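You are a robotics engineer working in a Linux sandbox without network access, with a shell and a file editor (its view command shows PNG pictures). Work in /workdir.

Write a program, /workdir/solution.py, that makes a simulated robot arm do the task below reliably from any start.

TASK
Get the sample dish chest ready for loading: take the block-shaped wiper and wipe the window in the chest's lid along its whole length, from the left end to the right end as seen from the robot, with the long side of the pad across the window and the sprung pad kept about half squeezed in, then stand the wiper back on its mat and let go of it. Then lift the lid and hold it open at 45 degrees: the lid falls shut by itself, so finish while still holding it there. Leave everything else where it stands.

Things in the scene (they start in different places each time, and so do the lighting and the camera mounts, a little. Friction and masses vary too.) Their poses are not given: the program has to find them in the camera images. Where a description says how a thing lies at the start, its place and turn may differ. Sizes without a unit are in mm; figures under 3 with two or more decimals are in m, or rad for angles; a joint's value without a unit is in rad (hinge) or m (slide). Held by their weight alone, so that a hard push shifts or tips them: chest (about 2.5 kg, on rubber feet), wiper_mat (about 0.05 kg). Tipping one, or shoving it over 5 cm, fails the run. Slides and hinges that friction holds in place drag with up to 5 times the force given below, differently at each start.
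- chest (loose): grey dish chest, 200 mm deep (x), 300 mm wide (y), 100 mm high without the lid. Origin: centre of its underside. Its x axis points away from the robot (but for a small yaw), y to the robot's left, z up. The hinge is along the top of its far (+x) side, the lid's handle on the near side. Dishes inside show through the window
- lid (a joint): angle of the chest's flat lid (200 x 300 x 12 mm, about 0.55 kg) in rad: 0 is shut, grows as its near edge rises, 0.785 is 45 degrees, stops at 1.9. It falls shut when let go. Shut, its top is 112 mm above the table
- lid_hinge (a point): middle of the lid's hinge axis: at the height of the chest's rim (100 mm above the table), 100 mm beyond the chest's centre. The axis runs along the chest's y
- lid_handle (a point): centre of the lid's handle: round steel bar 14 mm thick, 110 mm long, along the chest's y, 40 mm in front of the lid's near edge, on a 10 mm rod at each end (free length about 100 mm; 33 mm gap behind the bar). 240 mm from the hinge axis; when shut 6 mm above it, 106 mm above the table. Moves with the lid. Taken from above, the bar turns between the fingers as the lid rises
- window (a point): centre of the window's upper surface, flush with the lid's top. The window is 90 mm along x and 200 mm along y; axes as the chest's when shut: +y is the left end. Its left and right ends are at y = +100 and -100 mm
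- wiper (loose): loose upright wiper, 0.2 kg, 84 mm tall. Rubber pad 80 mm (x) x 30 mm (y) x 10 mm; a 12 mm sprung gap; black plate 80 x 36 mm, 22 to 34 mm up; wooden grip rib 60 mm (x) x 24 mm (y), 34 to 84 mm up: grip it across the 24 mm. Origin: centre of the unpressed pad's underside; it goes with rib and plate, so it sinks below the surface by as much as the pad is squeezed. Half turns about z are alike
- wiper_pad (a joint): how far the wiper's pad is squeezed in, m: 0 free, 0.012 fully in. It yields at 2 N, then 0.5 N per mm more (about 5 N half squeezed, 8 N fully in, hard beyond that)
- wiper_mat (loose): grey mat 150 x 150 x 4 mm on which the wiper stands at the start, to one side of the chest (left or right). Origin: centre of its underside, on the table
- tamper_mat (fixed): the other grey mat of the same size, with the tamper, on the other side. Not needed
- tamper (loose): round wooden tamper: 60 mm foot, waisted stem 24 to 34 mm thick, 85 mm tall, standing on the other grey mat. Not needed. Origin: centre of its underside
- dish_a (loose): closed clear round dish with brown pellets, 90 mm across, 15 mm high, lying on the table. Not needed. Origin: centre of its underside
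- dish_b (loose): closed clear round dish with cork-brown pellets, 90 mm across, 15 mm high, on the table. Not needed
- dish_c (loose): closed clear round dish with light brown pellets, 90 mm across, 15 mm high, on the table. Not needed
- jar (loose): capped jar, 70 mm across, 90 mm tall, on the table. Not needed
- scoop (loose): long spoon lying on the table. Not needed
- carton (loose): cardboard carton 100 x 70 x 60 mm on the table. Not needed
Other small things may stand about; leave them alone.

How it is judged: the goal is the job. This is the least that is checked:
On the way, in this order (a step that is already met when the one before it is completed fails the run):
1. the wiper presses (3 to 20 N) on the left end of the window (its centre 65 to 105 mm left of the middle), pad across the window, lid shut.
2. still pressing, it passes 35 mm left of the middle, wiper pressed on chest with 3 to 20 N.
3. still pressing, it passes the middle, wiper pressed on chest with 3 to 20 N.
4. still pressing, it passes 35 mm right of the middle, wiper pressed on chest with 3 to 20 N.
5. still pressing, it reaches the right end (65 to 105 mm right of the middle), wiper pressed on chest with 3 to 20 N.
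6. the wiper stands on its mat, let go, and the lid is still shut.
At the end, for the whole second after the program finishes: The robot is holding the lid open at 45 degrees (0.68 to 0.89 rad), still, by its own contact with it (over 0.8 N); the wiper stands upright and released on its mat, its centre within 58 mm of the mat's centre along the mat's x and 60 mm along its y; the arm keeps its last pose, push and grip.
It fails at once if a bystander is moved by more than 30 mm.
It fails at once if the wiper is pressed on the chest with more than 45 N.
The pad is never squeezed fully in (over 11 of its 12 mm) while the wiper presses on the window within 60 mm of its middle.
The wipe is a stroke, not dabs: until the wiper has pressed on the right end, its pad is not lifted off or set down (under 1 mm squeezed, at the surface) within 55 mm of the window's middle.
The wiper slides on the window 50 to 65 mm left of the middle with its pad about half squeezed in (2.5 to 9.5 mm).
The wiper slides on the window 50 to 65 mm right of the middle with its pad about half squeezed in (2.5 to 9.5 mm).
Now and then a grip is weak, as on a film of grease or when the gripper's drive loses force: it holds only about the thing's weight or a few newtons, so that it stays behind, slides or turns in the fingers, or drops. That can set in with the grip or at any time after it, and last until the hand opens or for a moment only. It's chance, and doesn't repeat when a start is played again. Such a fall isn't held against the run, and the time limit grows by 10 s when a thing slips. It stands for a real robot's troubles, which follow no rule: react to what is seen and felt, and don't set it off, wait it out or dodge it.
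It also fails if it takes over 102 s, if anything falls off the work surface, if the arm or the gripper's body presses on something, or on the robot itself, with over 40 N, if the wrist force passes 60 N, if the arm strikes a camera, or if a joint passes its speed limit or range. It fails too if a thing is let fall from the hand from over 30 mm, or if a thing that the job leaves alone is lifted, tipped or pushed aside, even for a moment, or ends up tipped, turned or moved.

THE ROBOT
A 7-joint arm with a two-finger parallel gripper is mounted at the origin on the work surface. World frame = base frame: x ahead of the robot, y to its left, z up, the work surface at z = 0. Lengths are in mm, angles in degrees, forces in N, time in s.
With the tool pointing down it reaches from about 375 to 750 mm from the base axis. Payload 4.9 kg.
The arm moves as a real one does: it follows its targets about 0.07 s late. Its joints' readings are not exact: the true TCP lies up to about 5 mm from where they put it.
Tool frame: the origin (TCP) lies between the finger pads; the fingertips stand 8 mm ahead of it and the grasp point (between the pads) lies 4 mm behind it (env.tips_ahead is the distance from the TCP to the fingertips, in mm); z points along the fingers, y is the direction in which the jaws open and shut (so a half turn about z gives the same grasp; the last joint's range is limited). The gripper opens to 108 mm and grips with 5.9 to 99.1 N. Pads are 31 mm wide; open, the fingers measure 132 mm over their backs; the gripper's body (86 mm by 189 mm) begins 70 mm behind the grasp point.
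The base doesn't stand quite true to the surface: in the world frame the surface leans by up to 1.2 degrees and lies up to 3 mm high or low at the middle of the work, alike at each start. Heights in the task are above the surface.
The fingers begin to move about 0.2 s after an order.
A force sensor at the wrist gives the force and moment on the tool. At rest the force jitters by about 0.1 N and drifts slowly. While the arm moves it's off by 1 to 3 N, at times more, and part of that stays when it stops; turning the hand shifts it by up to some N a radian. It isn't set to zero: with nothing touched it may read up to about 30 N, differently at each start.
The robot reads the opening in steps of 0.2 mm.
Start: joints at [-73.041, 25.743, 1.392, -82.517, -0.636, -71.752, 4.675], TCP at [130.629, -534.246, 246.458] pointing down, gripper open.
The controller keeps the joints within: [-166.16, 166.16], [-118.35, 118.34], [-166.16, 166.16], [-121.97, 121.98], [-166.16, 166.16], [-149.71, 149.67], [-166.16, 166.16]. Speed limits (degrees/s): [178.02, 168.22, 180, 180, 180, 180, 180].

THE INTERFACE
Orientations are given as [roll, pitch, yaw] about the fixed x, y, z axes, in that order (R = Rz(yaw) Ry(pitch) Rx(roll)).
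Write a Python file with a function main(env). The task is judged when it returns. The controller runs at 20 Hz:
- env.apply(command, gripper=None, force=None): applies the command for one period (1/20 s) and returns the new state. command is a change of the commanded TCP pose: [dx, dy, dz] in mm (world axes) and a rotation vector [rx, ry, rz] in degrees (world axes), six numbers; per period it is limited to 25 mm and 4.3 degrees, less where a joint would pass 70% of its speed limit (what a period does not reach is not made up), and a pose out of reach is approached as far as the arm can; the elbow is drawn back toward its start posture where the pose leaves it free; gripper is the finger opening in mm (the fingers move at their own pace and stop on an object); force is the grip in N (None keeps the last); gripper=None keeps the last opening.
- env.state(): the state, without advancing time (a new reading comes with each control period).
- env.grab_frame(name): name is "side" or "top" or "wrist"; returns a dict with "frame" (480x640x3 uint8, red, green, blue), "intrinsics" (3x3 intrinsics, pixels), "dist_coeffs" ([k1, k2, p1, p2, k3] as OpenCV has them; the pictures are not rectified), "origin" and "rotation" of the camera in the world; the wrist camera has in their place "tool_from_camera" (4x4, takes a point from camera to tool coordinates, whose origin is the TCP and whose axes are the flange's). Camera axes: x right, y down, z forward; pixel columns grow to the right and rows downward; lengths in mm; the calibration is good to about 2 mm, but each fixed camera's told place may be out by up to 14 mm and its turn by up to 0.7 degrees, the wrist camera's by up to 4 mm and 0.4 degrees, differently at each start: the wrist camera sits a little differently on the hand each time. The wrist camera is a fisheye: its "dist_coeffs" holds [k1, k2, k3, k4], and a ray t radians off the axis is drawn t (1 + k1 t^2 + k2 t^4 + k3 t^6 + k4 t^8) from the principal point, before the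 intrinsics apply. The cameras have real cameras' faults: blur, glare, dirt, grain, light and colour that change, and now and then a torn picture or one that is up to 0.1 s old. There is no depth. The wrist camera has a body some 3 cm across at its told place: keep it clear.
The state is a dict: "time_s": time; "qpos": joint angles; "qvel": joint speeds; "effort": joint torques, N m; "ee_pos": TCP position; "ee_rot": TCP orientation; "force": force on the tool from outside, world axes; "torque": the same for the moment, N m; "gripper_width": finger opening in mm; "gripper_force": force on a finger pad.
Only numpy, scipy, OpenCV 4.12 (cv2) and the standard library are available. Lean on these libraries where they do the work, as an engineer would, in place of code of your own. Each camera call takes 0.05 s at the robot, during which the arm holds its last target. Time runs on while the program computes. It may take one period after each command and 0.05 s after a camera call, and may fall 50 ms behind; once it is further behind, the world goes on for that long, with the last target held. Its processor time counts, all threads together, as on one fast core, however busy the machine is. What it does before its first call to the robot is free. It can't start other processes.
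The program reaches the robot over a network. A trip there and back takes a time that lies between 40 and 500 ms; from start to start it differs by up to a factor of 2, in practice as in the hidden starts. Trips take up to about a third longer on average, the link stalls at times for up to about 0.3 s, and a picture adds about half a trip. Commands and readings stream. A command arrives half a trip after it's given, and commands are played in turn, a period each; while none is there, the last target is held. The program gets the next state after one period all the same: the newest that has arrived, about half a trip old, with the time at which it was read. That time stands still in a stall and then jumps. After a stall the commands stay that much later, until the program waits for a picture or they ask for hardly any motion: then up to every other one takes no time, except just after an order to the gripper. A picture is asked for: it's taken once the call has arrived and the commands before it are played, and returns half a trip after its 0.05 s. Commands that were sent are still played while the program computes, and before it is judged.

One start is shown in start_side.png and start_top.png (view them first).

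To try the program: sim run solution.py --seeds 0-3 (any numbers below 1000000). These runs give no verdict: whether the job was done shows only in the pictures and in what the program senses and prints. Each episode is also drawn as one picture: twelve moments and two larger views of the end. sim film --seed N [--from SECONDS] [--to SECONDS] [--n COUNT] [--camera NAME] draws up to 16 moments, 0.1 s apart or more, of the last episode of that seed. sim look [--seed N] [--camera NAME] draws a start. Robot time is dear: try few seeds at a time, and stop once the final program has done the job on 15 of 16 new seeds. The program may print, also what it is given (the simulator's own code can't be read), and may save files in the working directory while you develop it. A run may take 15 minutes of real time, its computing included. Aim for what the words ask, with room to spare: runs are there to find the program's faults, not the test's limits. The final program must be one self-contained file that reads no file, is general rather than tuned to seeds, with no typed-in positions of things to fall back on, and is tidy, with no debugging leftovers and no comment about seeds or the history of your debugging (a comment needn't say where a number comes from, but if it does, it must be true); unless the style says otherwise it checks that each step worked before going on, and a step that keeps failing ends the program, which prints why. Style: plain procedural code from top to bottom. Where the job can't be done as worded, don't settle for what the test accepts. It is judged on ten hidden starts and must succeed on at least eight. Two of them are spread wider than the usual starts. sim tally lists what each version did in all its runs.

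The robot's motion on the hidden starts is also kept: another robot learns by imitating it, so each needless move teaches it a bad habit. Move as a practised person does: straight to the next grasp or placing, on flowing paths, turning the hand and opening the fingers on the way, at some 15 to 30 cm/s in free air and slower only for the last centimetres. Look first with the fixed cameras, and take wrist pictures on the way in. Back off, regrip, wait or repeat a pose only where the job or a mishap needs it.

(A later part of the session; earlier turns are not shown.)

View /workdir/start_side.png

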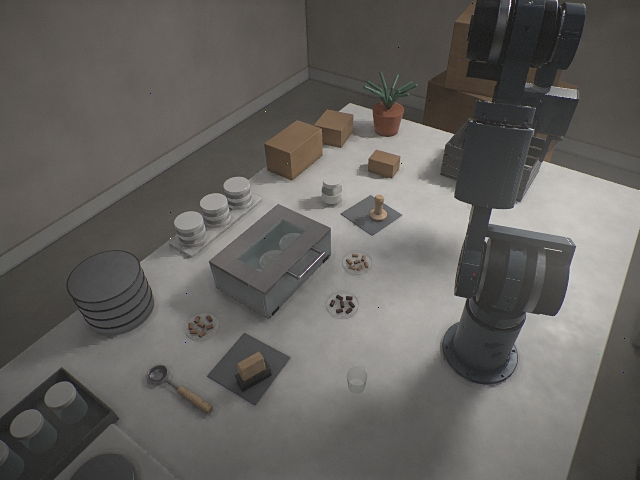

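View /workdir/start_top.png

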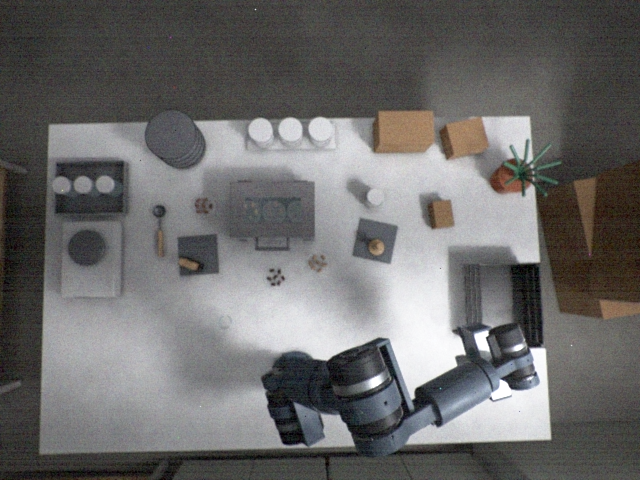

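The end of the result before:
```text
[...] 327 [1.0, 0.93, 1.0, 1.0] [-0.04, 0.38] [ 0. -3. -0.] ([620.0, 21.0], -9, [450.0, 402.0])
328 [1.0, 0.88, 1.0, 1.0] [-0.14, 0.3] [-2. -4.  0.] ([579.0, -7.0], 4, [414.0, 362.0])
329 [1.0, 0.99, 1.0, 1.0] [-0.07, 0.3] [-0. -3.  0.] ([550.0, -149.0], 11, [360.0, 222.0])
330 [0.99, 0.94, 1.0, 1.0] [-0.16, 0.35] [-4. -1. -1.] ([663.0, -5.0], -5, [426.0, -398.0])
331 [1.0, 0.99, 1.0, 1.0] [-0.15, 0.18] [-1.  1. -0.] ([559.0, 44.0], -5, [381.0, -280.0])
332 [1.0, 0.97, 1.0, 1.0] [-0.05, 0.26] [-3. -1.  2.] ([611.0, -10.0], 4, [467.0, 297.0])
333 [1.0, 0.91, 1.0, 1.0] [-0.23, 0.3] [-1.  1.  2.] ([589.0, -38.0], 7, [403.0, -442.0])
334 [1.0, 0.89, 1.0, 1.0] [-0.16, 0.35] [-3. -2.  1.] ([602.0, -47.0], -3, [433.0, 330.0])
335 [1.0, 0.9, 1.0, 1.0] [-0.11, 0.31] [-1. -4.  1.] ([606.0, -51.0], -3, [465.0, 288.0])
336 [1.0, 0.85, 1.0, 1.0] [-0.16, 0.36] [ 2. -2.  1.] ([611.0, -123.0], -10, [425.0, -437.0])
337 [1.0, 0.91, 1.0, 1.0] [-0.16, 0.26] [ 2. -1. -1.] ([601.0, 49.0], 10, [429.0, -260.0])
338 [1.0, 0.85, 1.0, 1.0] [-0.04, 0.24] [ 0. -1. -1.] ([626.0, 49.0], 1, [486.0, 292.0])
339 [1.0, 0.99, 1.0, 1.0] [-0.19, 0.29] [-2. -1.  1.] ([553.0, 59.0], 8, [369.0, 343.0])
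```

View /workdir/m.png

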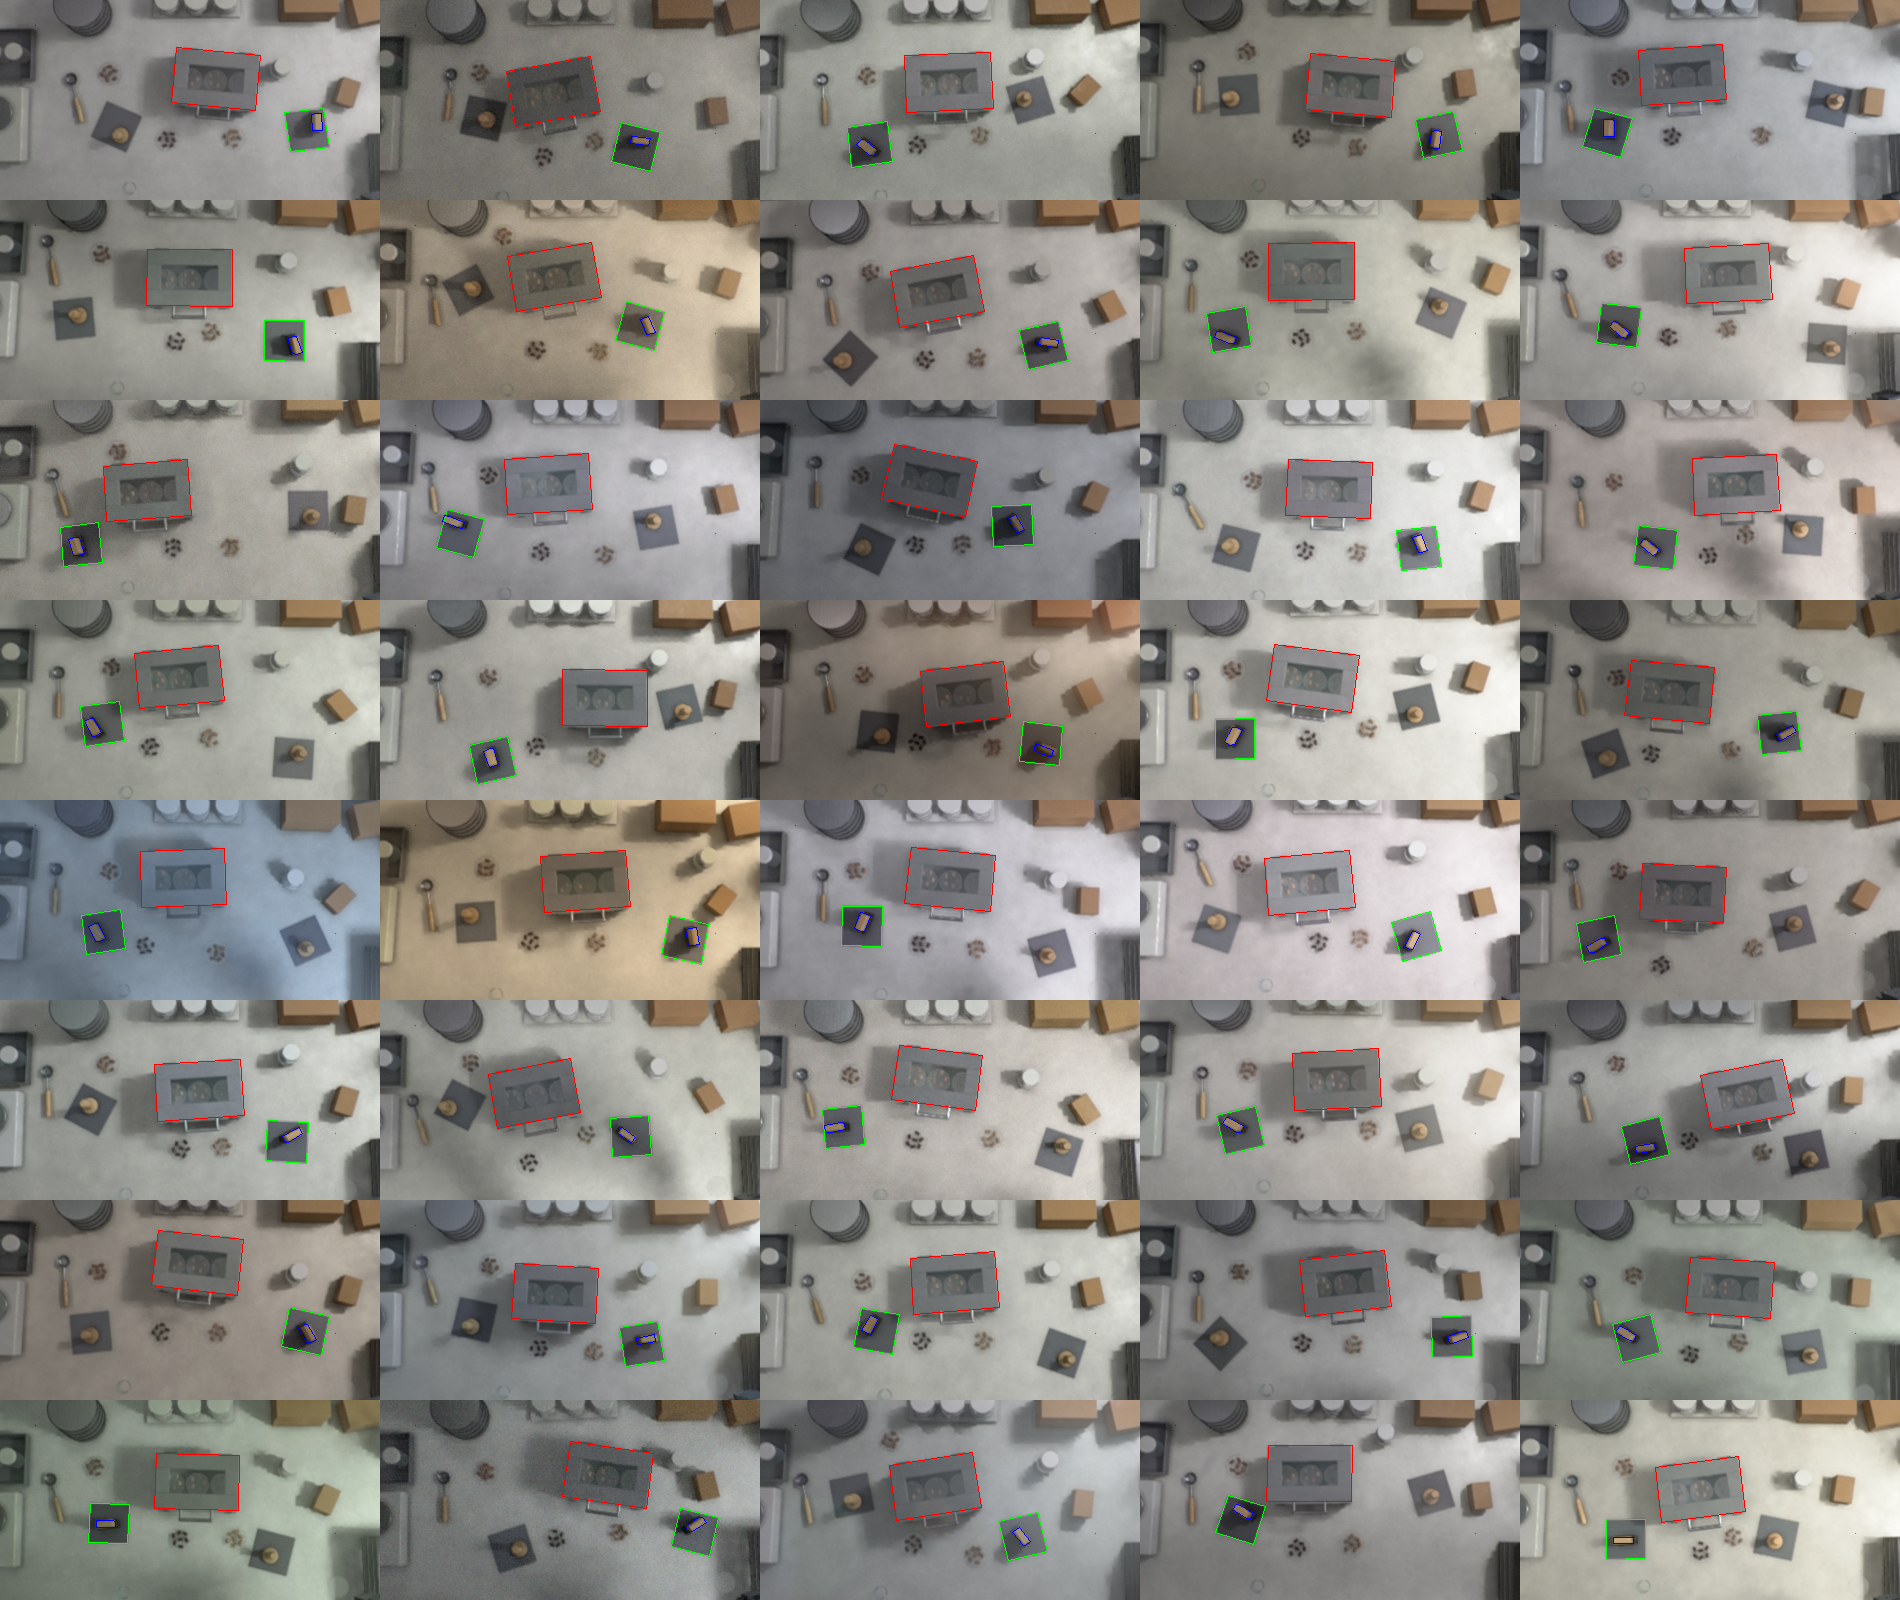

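```bash
cd /workdir; PYTHONPATH=dev python3 - <<'E'
from ed import *
rep('''        share, fingers = fit_edges(make_view(shot, told), np.eye(4), FINGER_EDGES, [],
                                   [2, 2, 2, 0.2, 0.2, 0.2], [12, 4, 3])
        if share > 0.7 and np.linalg.norm(fingers[:3, 3]) < 7:''','''        view = make_view(shot, told)
        fits = [fit_edges(view, np.eye(4), FINGER_EDGES, [], [2, 2, 2, 0.2, 0.2, 0.2], [search, 4, 3])
                for search in (11, 16)]
        share, fingers = max(fits, key=lambda fit: fit[0])
        if share > 0.75 and np.linalg.norm(fingers[:3, 3]) < 7.5:''')
save()
E
python3 dev/t10.py | grep -E "^30[67]"; awk 'length>120{print FILENAME": "FNR}' solution.py; sed -n 1,125p solution.py; sim run solution.py --seeds 7000-7007 | tee f1.log | grep -v -e printed -e drawn
```

```text
306 [1.0, 1.0, 0.94, 1.0, 1.0] [-0.14, 0.21] [ 1. -3. -1.] ([616.0, 73.0], 9, [441.0, -257.0])
307 [0.86, 1.0, 0.94, 1.0, 1.0] [-0.2, 0.29] [-3. -5. -1.] ([586.0, 80.0], 9, [397.0, -305.0])
"""Wipe the window of the dish chest, stand the wiper back on its mat, and hold the lid open at 45 degrees.

Lengths are in mm, angles in degrees, forces in N. Poses are 4x4 matrices.
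"""
import itertools

import cv2
import numpy as np
from scipy.interpolate import BSpline
from scipy.ndimage import median_filter
from scipy.optimize import least_squares
from scipy.spatial.transform import Rotation

# Shapes, each in its thing's own frame. A box is (lowest corner, highest corner).
LID_TOP, MAT_TOP = 112.0, 4.0
CHEST = ((-100, -150, 0), (100, 150, LID_TOP))
WINDOW = ((-45, -100, LID_TOP), (45, 100, LID_TOP))
HINGE = np.array([100.0, 0.0, 100.0])
HANDLE = np.array([-140.0, 0.0, 106.0])
LID = ((-100, -150, LID_TOP), (100, 150, LID_TOP))
BAR = ((-147, -60, 106), (-133, 60, 106))
MAT = ((-75, -75, MAT_TOP), (75, 75, MAT_TOP))
RIB = ((-30, -12, 34), (30, 12, 84))
PLATE = ((-40, -18, 22), (40, 18, 34))
PAD = ((-40, -15, 0), (40, 15, 10))
RIB_MIDDLE = np.mean(RIB, axis=0)
RIB_LENGTH, RIB_WIDTH, BAR_WIDTH = 60.0, 24.0, 14.0
PAD_PRELOAD, PAD_RATE = 2.0, 0.5

# Outline of the fully open fingers in the tool frame: of each its tip, its back and two sides of its pad.
FINGER_EDGES = [edge for s in (1, -1) for edge in (((15, s * 57, 8), (15, s * 63, 8)),
                                                   ((15.5, s * 63.6, 4), (15.5, s * 65.4, -45)),
                                                   ((11, s * 54.8, 8), (-13, s * 54.8, 8)),
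                                                   ((-15.5, s * 54.8, 6), (-15.5, s * 54.8, -8)))]

PERIOD = 0.05
REACH = (375.0, 750.0)
TRAVEL_SPEED, ACCELERATION, TURN_RATE = 280.0, 600.0, 75.0
APPROACH_SPEED, TOUCH_SPEED, WIPE_SPEED = 36.0, 12.0, 70.0
GRIP = 18.0
GRIP_HEIGHT = 46.0  # TCP above the wiper's underside: the fingertips stop just short of the plate
SQUEEZE = 6.5
STROKE_END = 86.0  # the pad's centre when its edge has just passed the window's end
LID_ANGLE = 45.0
TABLE_PLAY = 7.0  # how far from z = 0 a picture may put the table
TRIES = 4
CELL = 4.0  # mm to a pixel of a plan picture
UP = np.array([0.0, 0.0, 1.0])
POINTING_DOWN = np.diag([1.0, -1.0, -1.0, 1.0])


# ---------------------------------------------------------------- geometry

def pose(position=(0, 0, 0), angles=(0, 0, 0)):
    T = np.eye(4)
    T[:3, :3] = Rotation.from_euler("xyz", angles, degrees=True).as_matrix()
    T[:3, 3] = position
    return T


def transform(T, points):
    return np.asarray(points, float) @ T[:3, :3].T + T[:3, 3]


def yaw_of(T):
    return np.degrees(np.arctan2(T[1, 0], T[0, 0]))


def bearing_of(T):
    return np.degrees(np.arctan2(T[1, 3], T[0, 3]))


def on_table(T):
    """The pose made level and kept near the table: glare shrinks dark things, which then seem to lie deeper."""
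    return pose([*T[:2, 3], np.clip(T[2, 3], -TABLE_PLAY, TABLE_PLAY)], [0, 0, yaw_of(T)])


def raised(T, height):
    return pose(height * UP) @ T


def hand_down(position, yaw):
    return pose(position, [0, 0, yaw]) @ POINTING_DOWN


def hand_angles(hand):
    """Roll, pitch and yaw away from pointing down, with the yaw taken the way round that the wrist can go."""
    angles = Rotation.from_matrix((hand @ POINTING_DOWN)[:3, :3]).as_euler("xyz", degrees=True)
    angles[2] -= 360 * round((angles[2] - bearing_of(hand)) / 360)
    return angles


def beyond(value, band):
    """The part of a value that lies outside +-band."""
    return value - np.clip(value, -band, band)


def corners(box):
    return np.array(list(itertools.product(*zip(*box))), float)


def inside(points, T, box, margin=0.0):
    local = transform(np.linalg.inv(T), points)
    return np.all((local > np.subtract(box[0], margin)) & (local < np.add(box[1], margin)), axis=-1)


def rings(*radii_and_heights):
    angles = np.linspace(0, 2 * np.pi, 16, endpoint=False)
    return np.array([(r * np.cos(a), r * np.sin(a), z) for r, z in radii_and_heights for a in angles])


def box_edges(*boxes):
    return [(a, b) for box in boxes for a, b in itertools.combinations(np.unique(corners(box), axis=0), 2)
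            if np.count_nonzero(a - b) == 1]


def hidden(points, eye, T, boxes):
    """Which points have one of the boxes of a thing at pose T between them and the eye."""
    points, eye = transform(np.linalg.inv(T), points), transform(np.linalg.inv(T), eye)
    rays = (eye - points) / np.linalg.norm(eye - points, axis=1, keepdims=True) + 1e-9
    blocked = np.zeros(len(points), bool)
    for box in boxes:
        crossings = (np.array(box)[:, None] - points) / rays
        enter, leave = crossings.min(axis=0).max(axis=1), crossings.max(axis=0).min(axis=1)
        blocked |= leave > np.maximum(enter, 0) + 0.5
seed 7000: ran (30.12 s, 0.48 s of it while the program computed)
  peaks (forces smoothed over 0.04 s; joint_speed as a share of its limit): {'wrist_N': 10.37, 'joint_speed': 0.59}
    Stroke made, pressing with 4.3 to 5.7 N.
    Done: window wiped, wiper on its mat, lid held open.
seed 7001: ran (29.05 s, 0.52 s of it while the program computed)
  peaks (forces smoothed over 0.04 s; joint_speed as a share of its limit): {'wrist_N': 10.5, 'joint_speed': 0.51}
    Stroke made, pressing with 4.2 to 5.4 N.
    Done: window wiped, wiper on its mat, lid held open.
seed 7002: ran (34.61 s, 0.74 s of it while the program computed)
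  peaks (forces smoothed over 0.04 s; joint_speed as a share of its limit): {'wrist_N': 9.88, 'joint_speed': 0.29}
    The wiper is not safely held or placed; looking for it.
    Stroke made, pressing with 4.5 to 5.5 N.
    Done: window wiped, wiper on its mat, lid held open.
seed 7003: ran (27.35 s, 0.49 s of it while the program computed)
  peaks (forces smoothed over 0.04 s; joint_speed as a share of its limit): {'wrist_N': 9.59, 'joint_speed': 0.54}
    Stroke made, pressing with 4.1 to 5.6 N.
    Done: window wiped, wiper on its mat, lid held open.
seed 7004: ran (27.7 s, 0.51 s of it while the program computed)
  peaks (forces smoothed over 0.04 s; joint_speed as a share of its limit): {'wrist_N': 9.88, 'joint_speed': 0.23}
    Stroke made, pressing with 4.5 to 5.7 N.
    Done: window wiped, wiper on its mat, lid held open.
seed 7005: ran (29.5 s, 0.49 s of it while the program computed)
  peaks (forces smoothed over 0.04 s; joint_speed as a share of its limit): {'wrist_N': 11.21, 'joint_speed': 0.56}
    Stroke made, pressing with 4.3 to 5.4 N.
    Done: window wiped, wiper on its mat, lid held open.
seed 7006: ran (30.07 s, 0.46 s of it while the program computed)
  peaks (forces smoothed over 0.04 s; joint_speed as a share of its limit): {'wrist_N': 8.87, 'joint_speed': 0.53}
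    Stroke made, pressing with 4.4 to 5.2 N.
    Done: window wiped, wiper on its mat, lid held open.
seed 7007: ran (27.7 s, 0.48 s of it while the program computed)
  peaks (forces smoothed over 0.04 s; joint_speed as a share of its limit): {'wrist_N': 11.39, 'joint_speed': 0.51}
    Stroke made, pressing with 4.2 to 5.2 N.
    Done: window wiped, wiper on its mat, lid held open.
8 run
```

```bash
cd /workdir; sim run solution.py --seeds 7008-7015 | tee f2.log | grep -v -e printed -e drawn; sim film --seed 7002 --from 4.5 --to 13.5 --n 12; sim tally | tail -22; python3 - <<'E'
import cv2,re,numpy as np
fs=re.findall(r'picture: (\S+)',open('f1.log').read()+open('f2.log').read())
im=[cv2.imread(f) for f in fs]
im=[np.hstack([cv2.resize(i[450:675,930:1155],(300,300)),i[780:1080,700:1030]]) for i in im]; im+=[im[0]*0]*5
cv2.imwrite('m.png',np.vstack([np.hstack(im[i:i+3]) for i in range(0,18,3)]))
E
```

View /workdir/m.png

View /workdir/pics/part_4_7002.png

```text
seed 7008: ran (28.47 s, 0.57 s of it while the program computed)
  peaks (forces smoothed over 0.04 s; joint_speed as a share of its limit): {'wrist_N': 11.46, 'joint_speed': 0.27}
    Stroke made, pressing with 4.6 to 5.5 N.
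    Done: window wiped, wiper on its mat, lid held open.
seed 7009: ran (28.41 s, 0.52 s of it while the program computed)
  peaks (forces smoothed over 0.04 s; joint_speed as a share of its limit): {'wrist_N': 9.11, 'joint_speed': 0.29}
    Stroke made, pressing with 4.6 to 5.2 N.
    Done: window wiped, wiper on its mat, lid held open.
seed 7010: ran (29.37 s, 0.51 s of it while the program computed)
  peaks (forces smoothed over 0.04 s; joint_speed as a share of its limit): {'wrist_N': 13.85, 'joint_speed': 0.57}
    Stroke made, pressing with 4.3 to 5.8 N.
    Done: window wiped, wiper on its mat, lid held open.
seed 7011: ran (28.85 s, 0.57 s of it while the program computed)
  peaks (forces smoothed over 0.04 s; joint_speed as a share of its limit): {'wrist_N': 11.74, 'joint_speed': 0.23}
    Stroke made, pressing with 4.7 to 5.7 N.
    Done: window wiped, wiper on its mat, lid held open.
seed 7012: ran (29.01 s, 0.53 s of it while the program computed)
  peaks (forces smoothed over 0.04 s; joint_speed as a share of its limit): {'wrist_N': 9.96, 'joint_speed': 0.37}
    Stroke made, pressing with 4.4 to 5.8 N.
    Done: window wiped, wiper on its mat, lid held open.
seed 7013: ran (30.2 s, 0.49 s of it while the program computed)
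  peaks (forces smoothed over 0.04 s; joint_speed as a share of its limit): {'wrist_N': 11.56, 'joint_speed': 0.24}
    Stroke made, pressing with 4.4 to 5.7 N.
    Done: window wiped, wiper on its mat, lid held open.
seed 7014: ran (30.33 s, 0.54 s of it while the program computed)
  peaks (forces smoothed over 0.04 s; joint_speed as a share of its limit): {'wrist_N': 9.53, 'joint_speed': 0.59}
    Stroke made, pressing with 4.3 to 5.4 N.
    Done: window wiped, wiper on its mat, lid held open.
seed 7015: ran (35.94 s, 1.38 s of it while the program computed)
  peaks (forces smoothed over 0.04 s; joint_speed as a share of its limit): {'wrist_N': 10.38, 'joint_speed': 0.33}
    The wiper is not safely held or placed; looking for it.
    Stroke made, pressing with 4.7 to 5.5 N.
    Done: window wiped, wiper on its mat, lid held open.
8 run
picture: /workdir/pics/part_4_7002.png
versions 1-3: 28 runs
version 4, dev/_run.py: 4 runs, on seeds 0-3; peak wrist force 11 N, highest fall 0 mm, largest shift of a thing to be left alone 0 mm
version 5, dev/_run.py: 7 runs, on seeds 0,4,7-11; peak wrist force 12 N, highest fall 0 mm, largest shift of a thing to be left alone 0 mm
version 6, dev/_run.py: 7 runs, on seeds 12-18; peak wrist force 22 N, highest fall 134 mm, largest shift of a thing to be left alone 0 mm
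version 7, dev/_run.py: 8 runs, on seeds 0,100-106; peak wrist force 18 N, highest fall 0 mm, largest shift of a thing to be left alone 0 mm
version 8, dev/_run.py: 7 runs, on seeds 17-23; peak wrist force 44 N, highest fall 130 mm, largest shift of a thing to be left alone 0 mm
version 9, dev/_run.py: 4 runs, on seeds 19,22-23,105; peak wrist force 61 N, highest fall 132 mm, largest shift of a thing to be left alone 1 mm
version 10, dev/_run.py: 1 runs, on seeds 19; peak wrist force 19 N, highest fall 59 mm, largest shift of a thing to be left alone 0 mm
version 11, solution.py: 8 runs, on seeds 5000-5007; peak wrist force 12 N, highest fall 0 mm, largest shift of a thing to be left alone 0 mm
version 12, dev/_run.py: 1 runs, on seeds 5005; peak wrist force 0 N, highest fall 0 mm, largest shift of a thing to be left alone 0 mm
version 13, dev/_run.py: 3 runs, on seeds 5004-5005,5007; peak wrist force 11 N, highest fall 0 mm, largest shift of a thing to be left alone 0 mm
version 14, dev/_run.py: 40 runs, on seeds 300-339; peak wrist force 0 N, highest fall 0 mm, largest shift of a thing to be left alone 0 mm
version 15, solution.py as it stands: 16 runs, on seeds 7000-7015; peak wrist force 14 N, highest fall 1 mm, largest shift of a thing to be left alone 0 mm
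```

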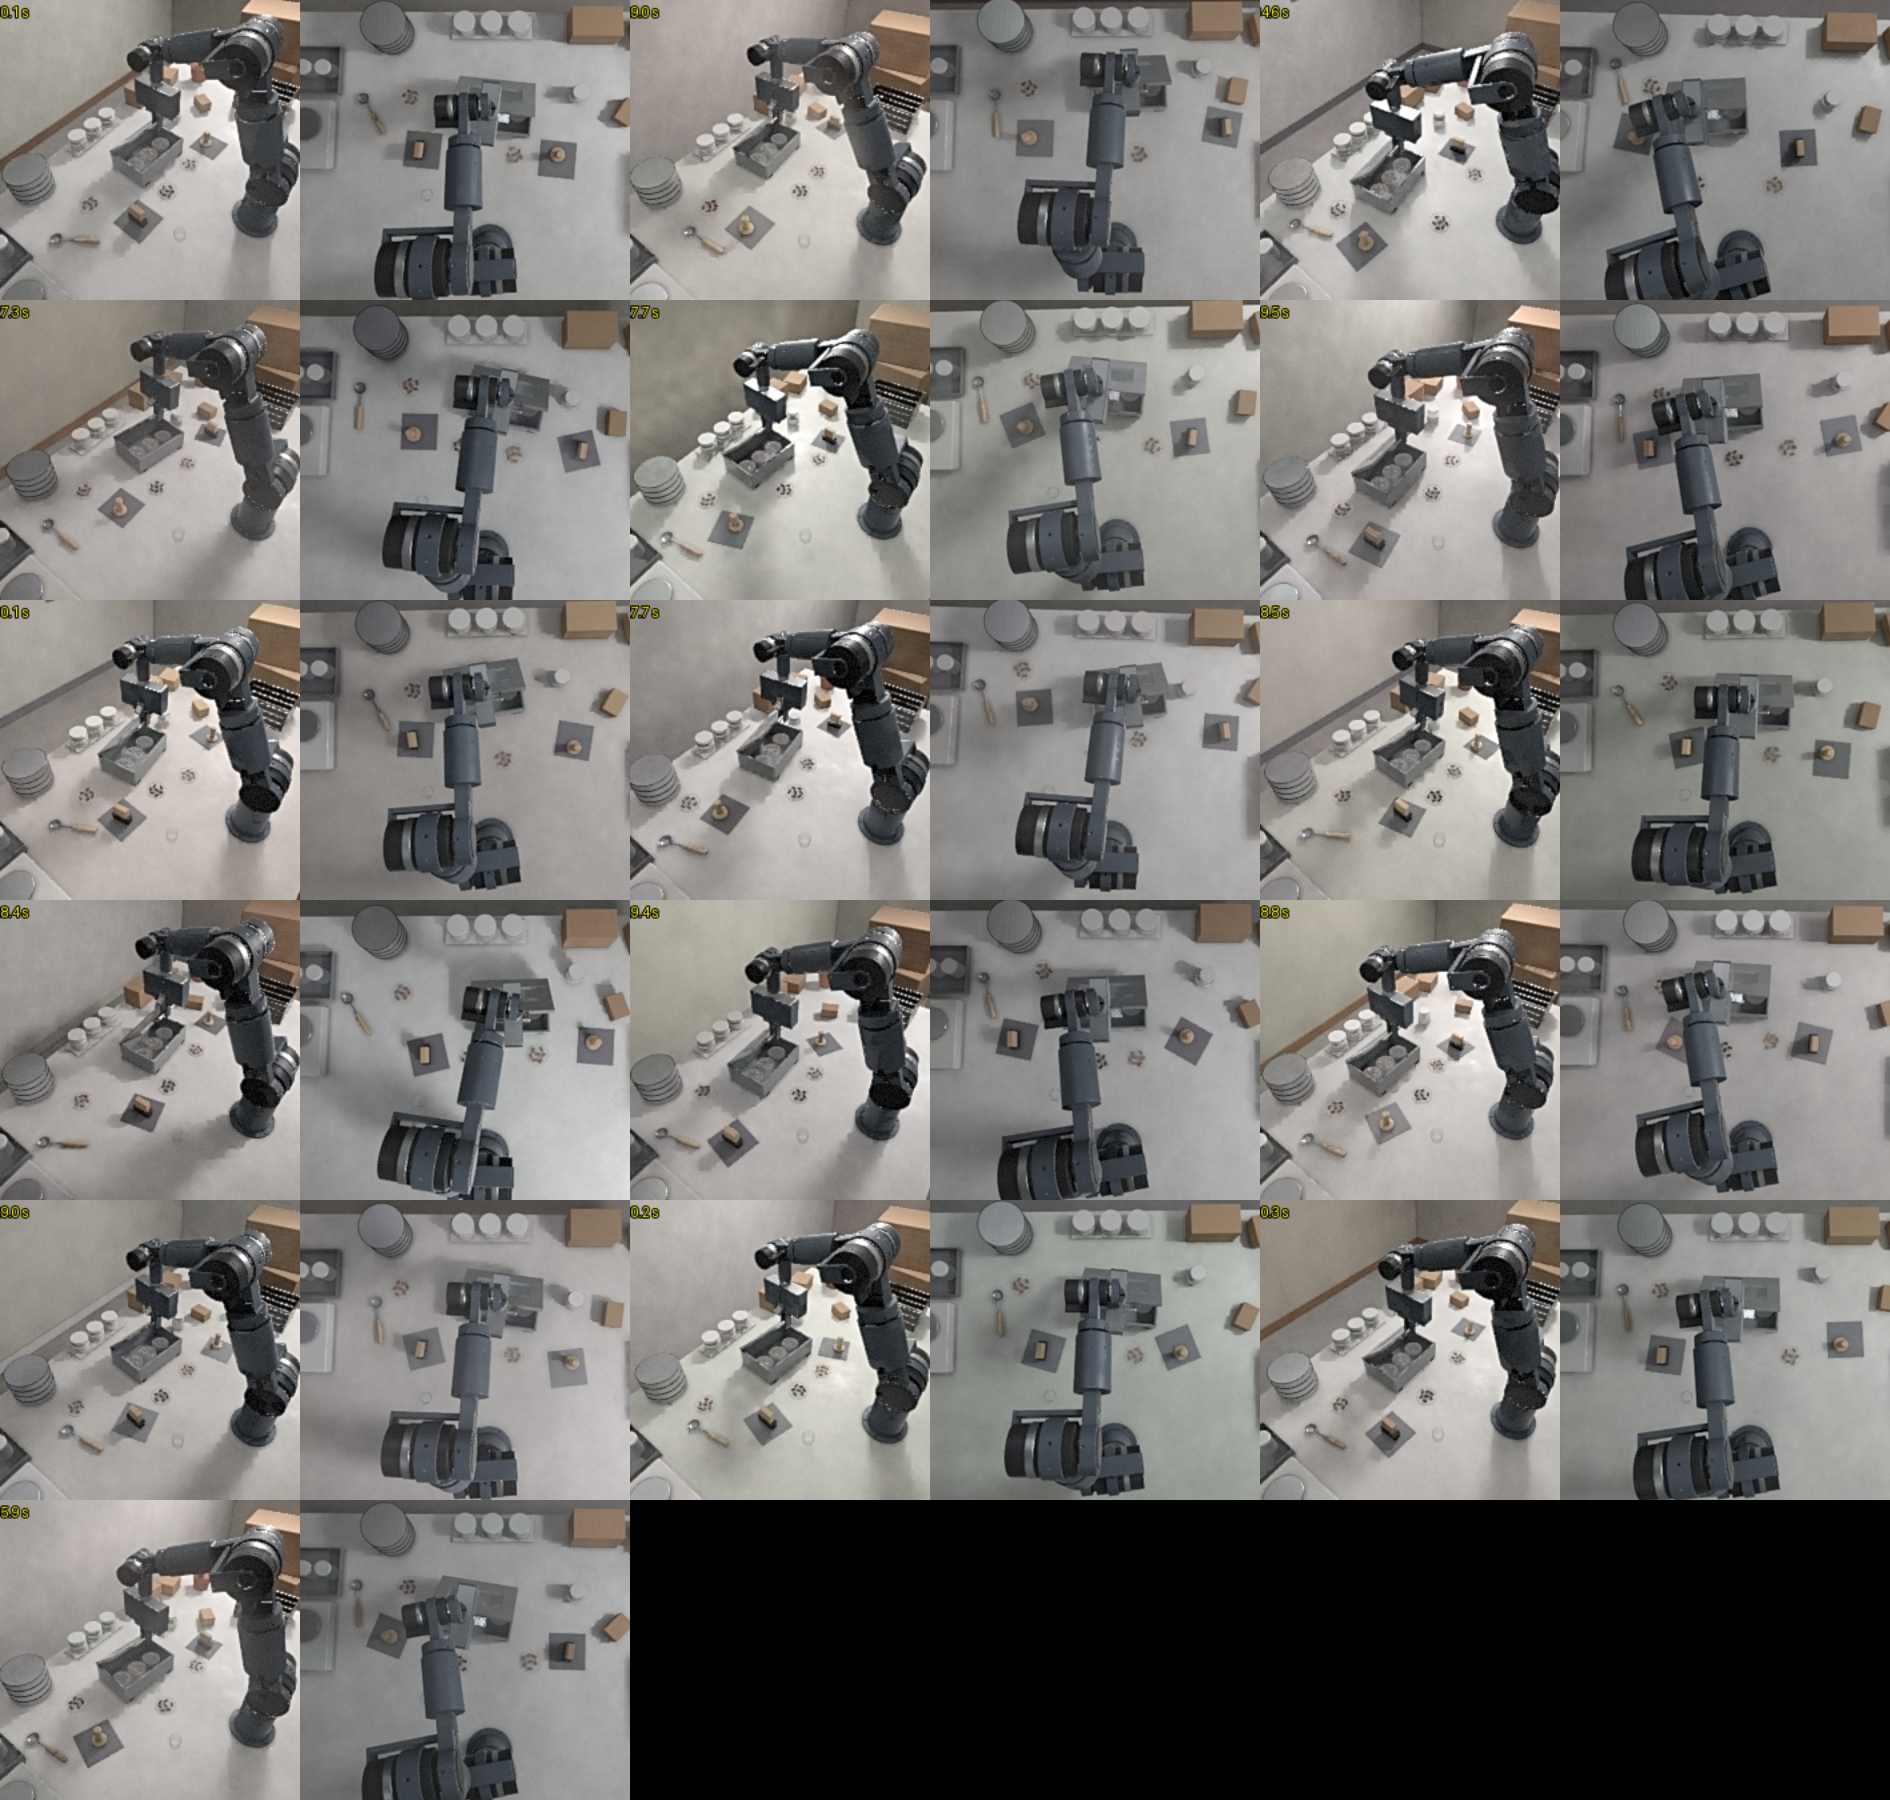

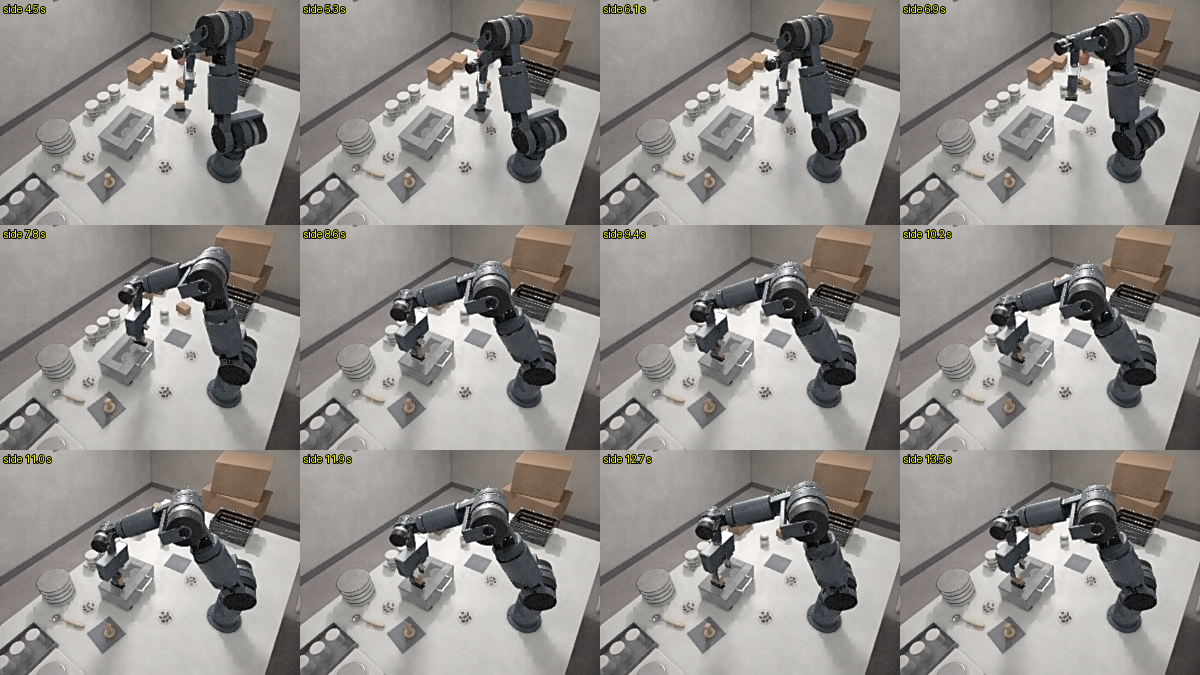

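```bash
cd /workdir; a=$(sim film --seed 7002 --from 6 --to 10.5 --n 6 --camera wrist | cut -d' ' -f2); b=$(sim film --seed 7015 --from 6 --to 11 --n 6 --camera wrist| cut -d' ' -f2); python3 -c "
import cv2,numpy as np
cv2.imwrite('m.png',np.vstack([cv2.imread('$a'),cv2.imread('$b')]))"; grep -nE "open\(|pickle|seed|imwrite" solution.py; wc -l solution.py
```

View /workdir/m.png

```text
865 solution.py
```

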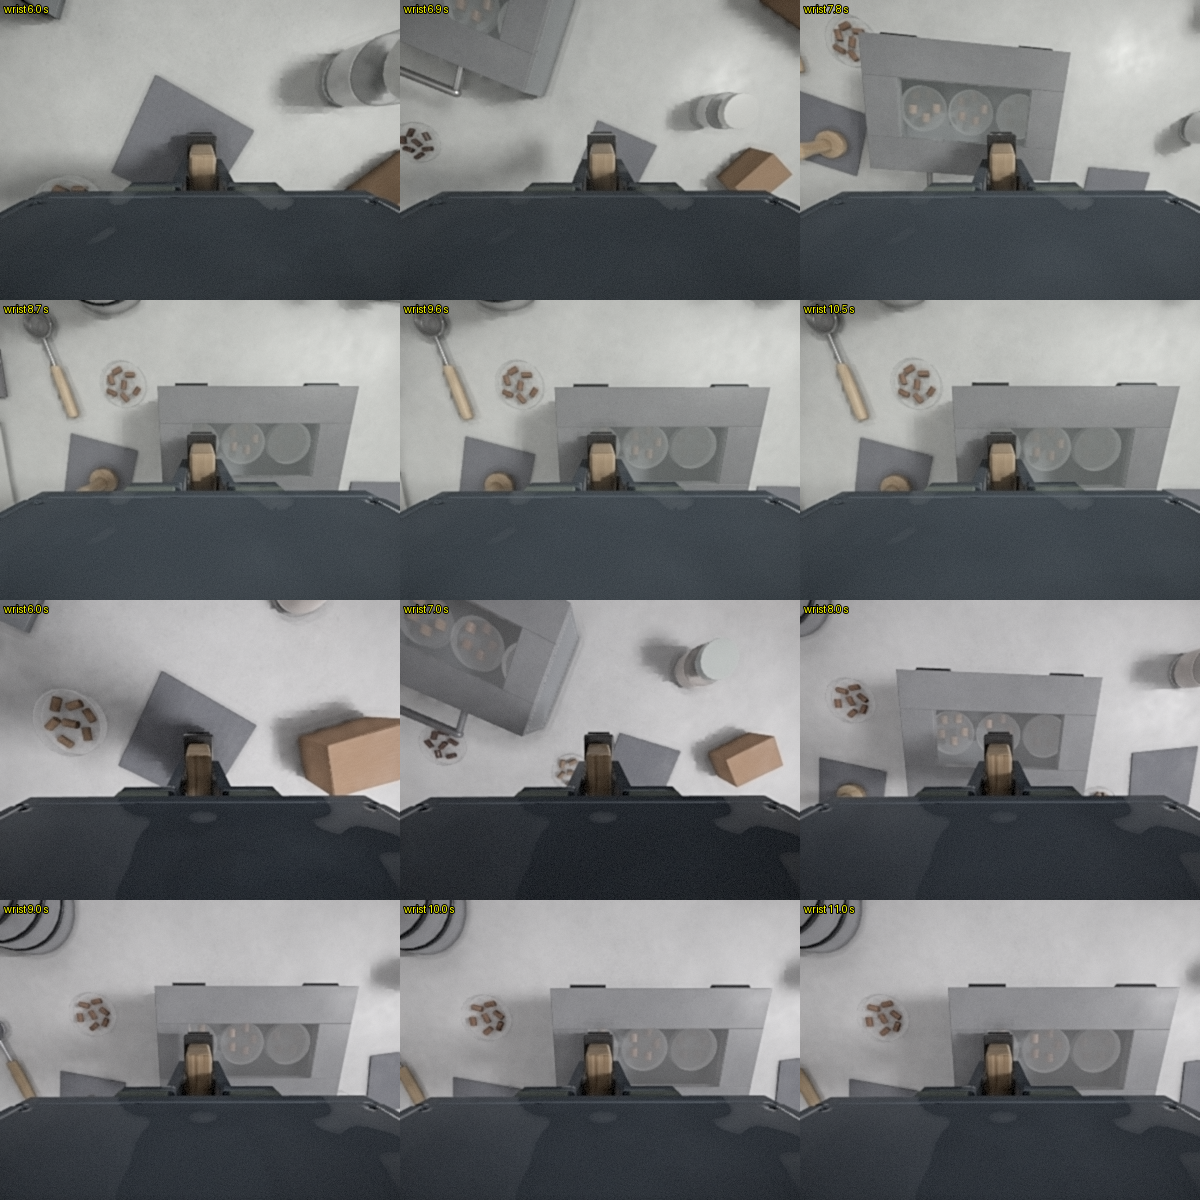

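```bash
cd /workdir; fs=""; for a in "7002 5.8 10.8" "7015 5.8 10.8" "5004 5.0 9.5" "7004 5.8 10.8"; do set -- $a; fs="$fs $(sim film --seed $1 --from $2 --to $3 --n 6 --camera wrist | cut -d' ' -f2)"; done; python3 - $fs <<'E'
import cv2,numpy as np,sys
R=[]
for f in sys.argv[1:]:
    i=cv2.imread(f); R.append(np.hstack([i[300*(k//3)+120:300*(k//3)+200,400*(k%3)+175:400*(k%3)+225] for k in range(6)]))
im=cv2.resize(np.vstack(R),None,fx=5,fy=5,interpolation=cv2.INTER_CUBIC); im[::50,::3]=(0,255,0); cv2.imwrite('m.png',im)
E
```

View /workdir/m.png

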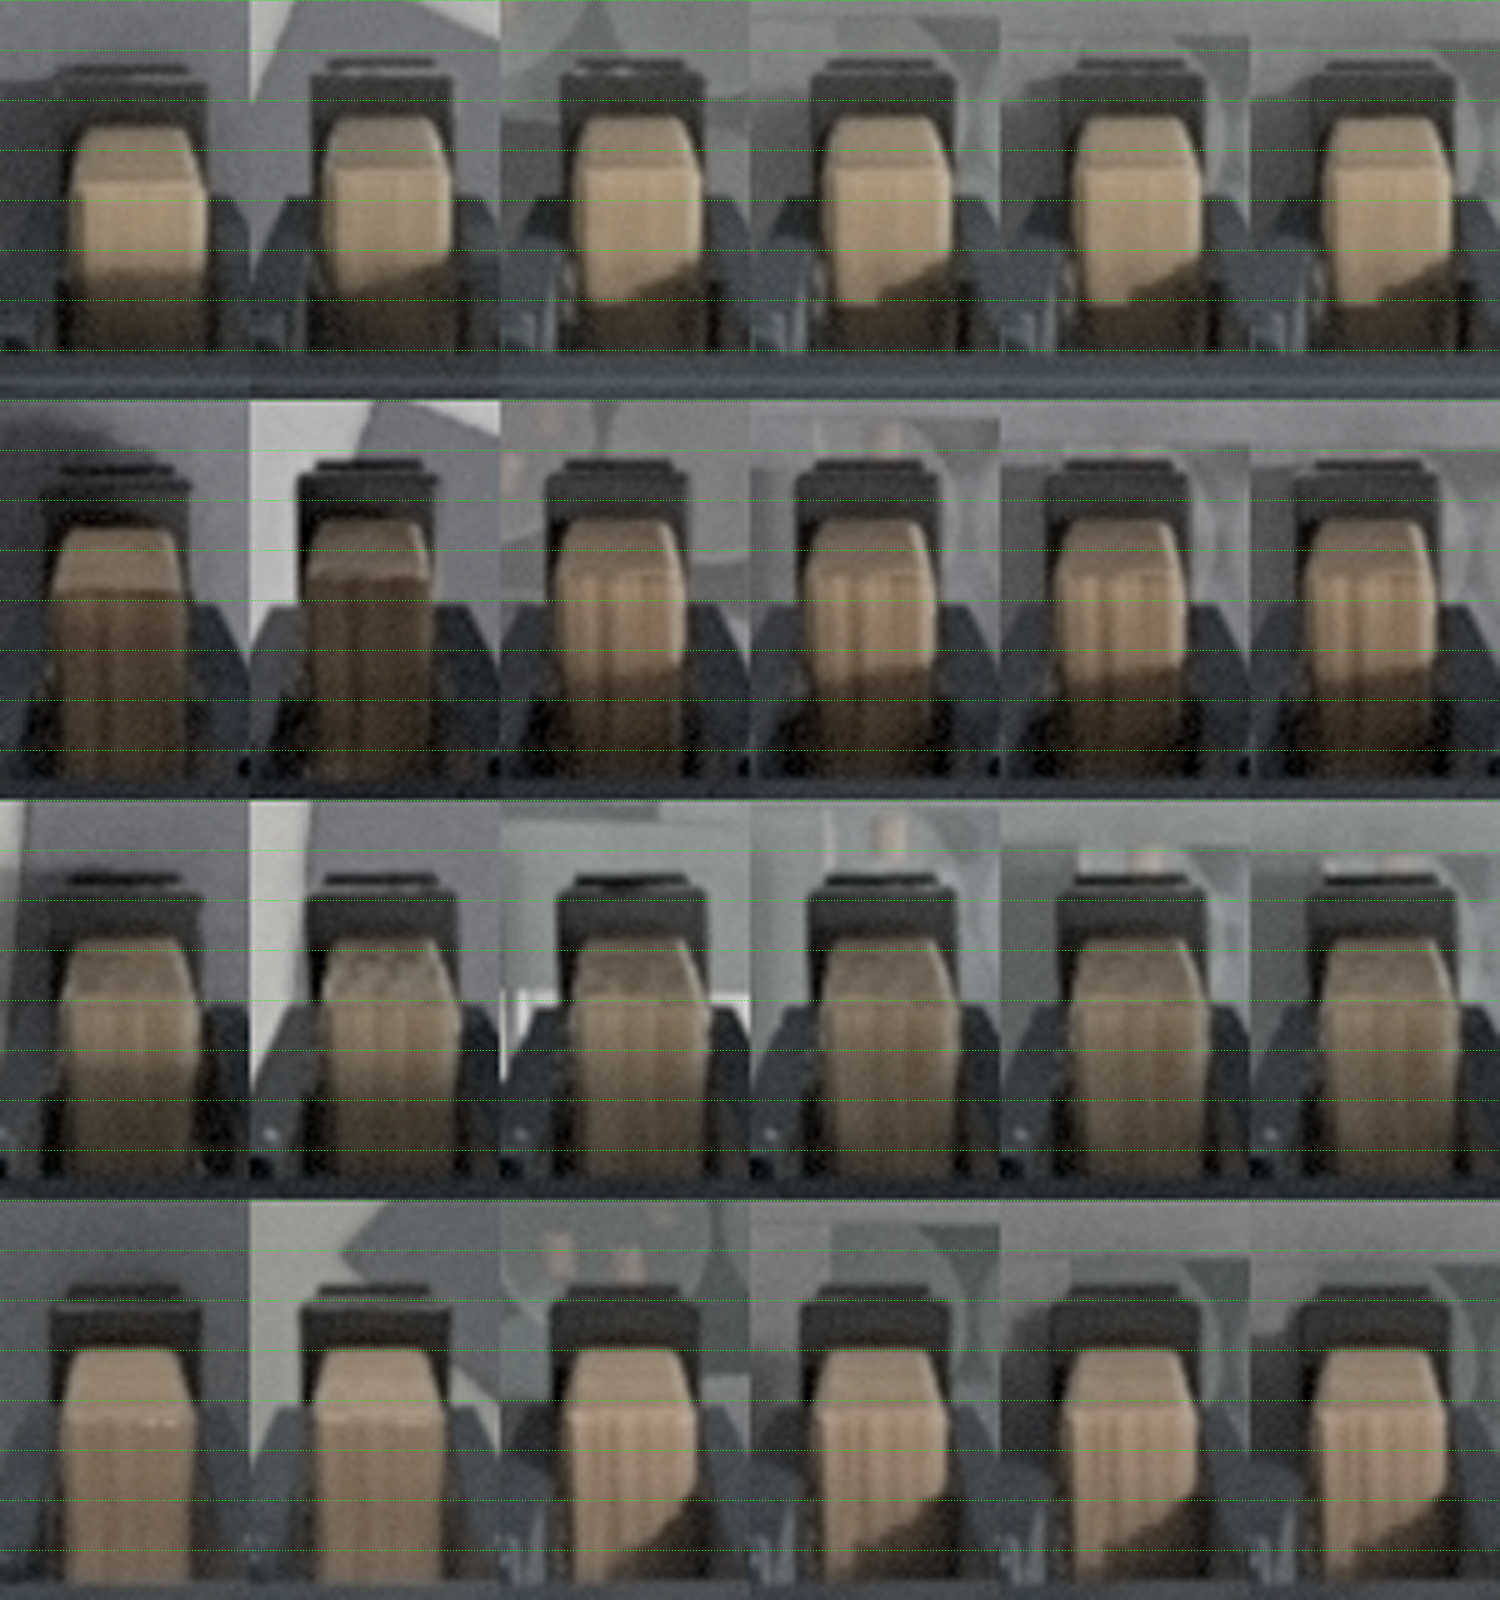

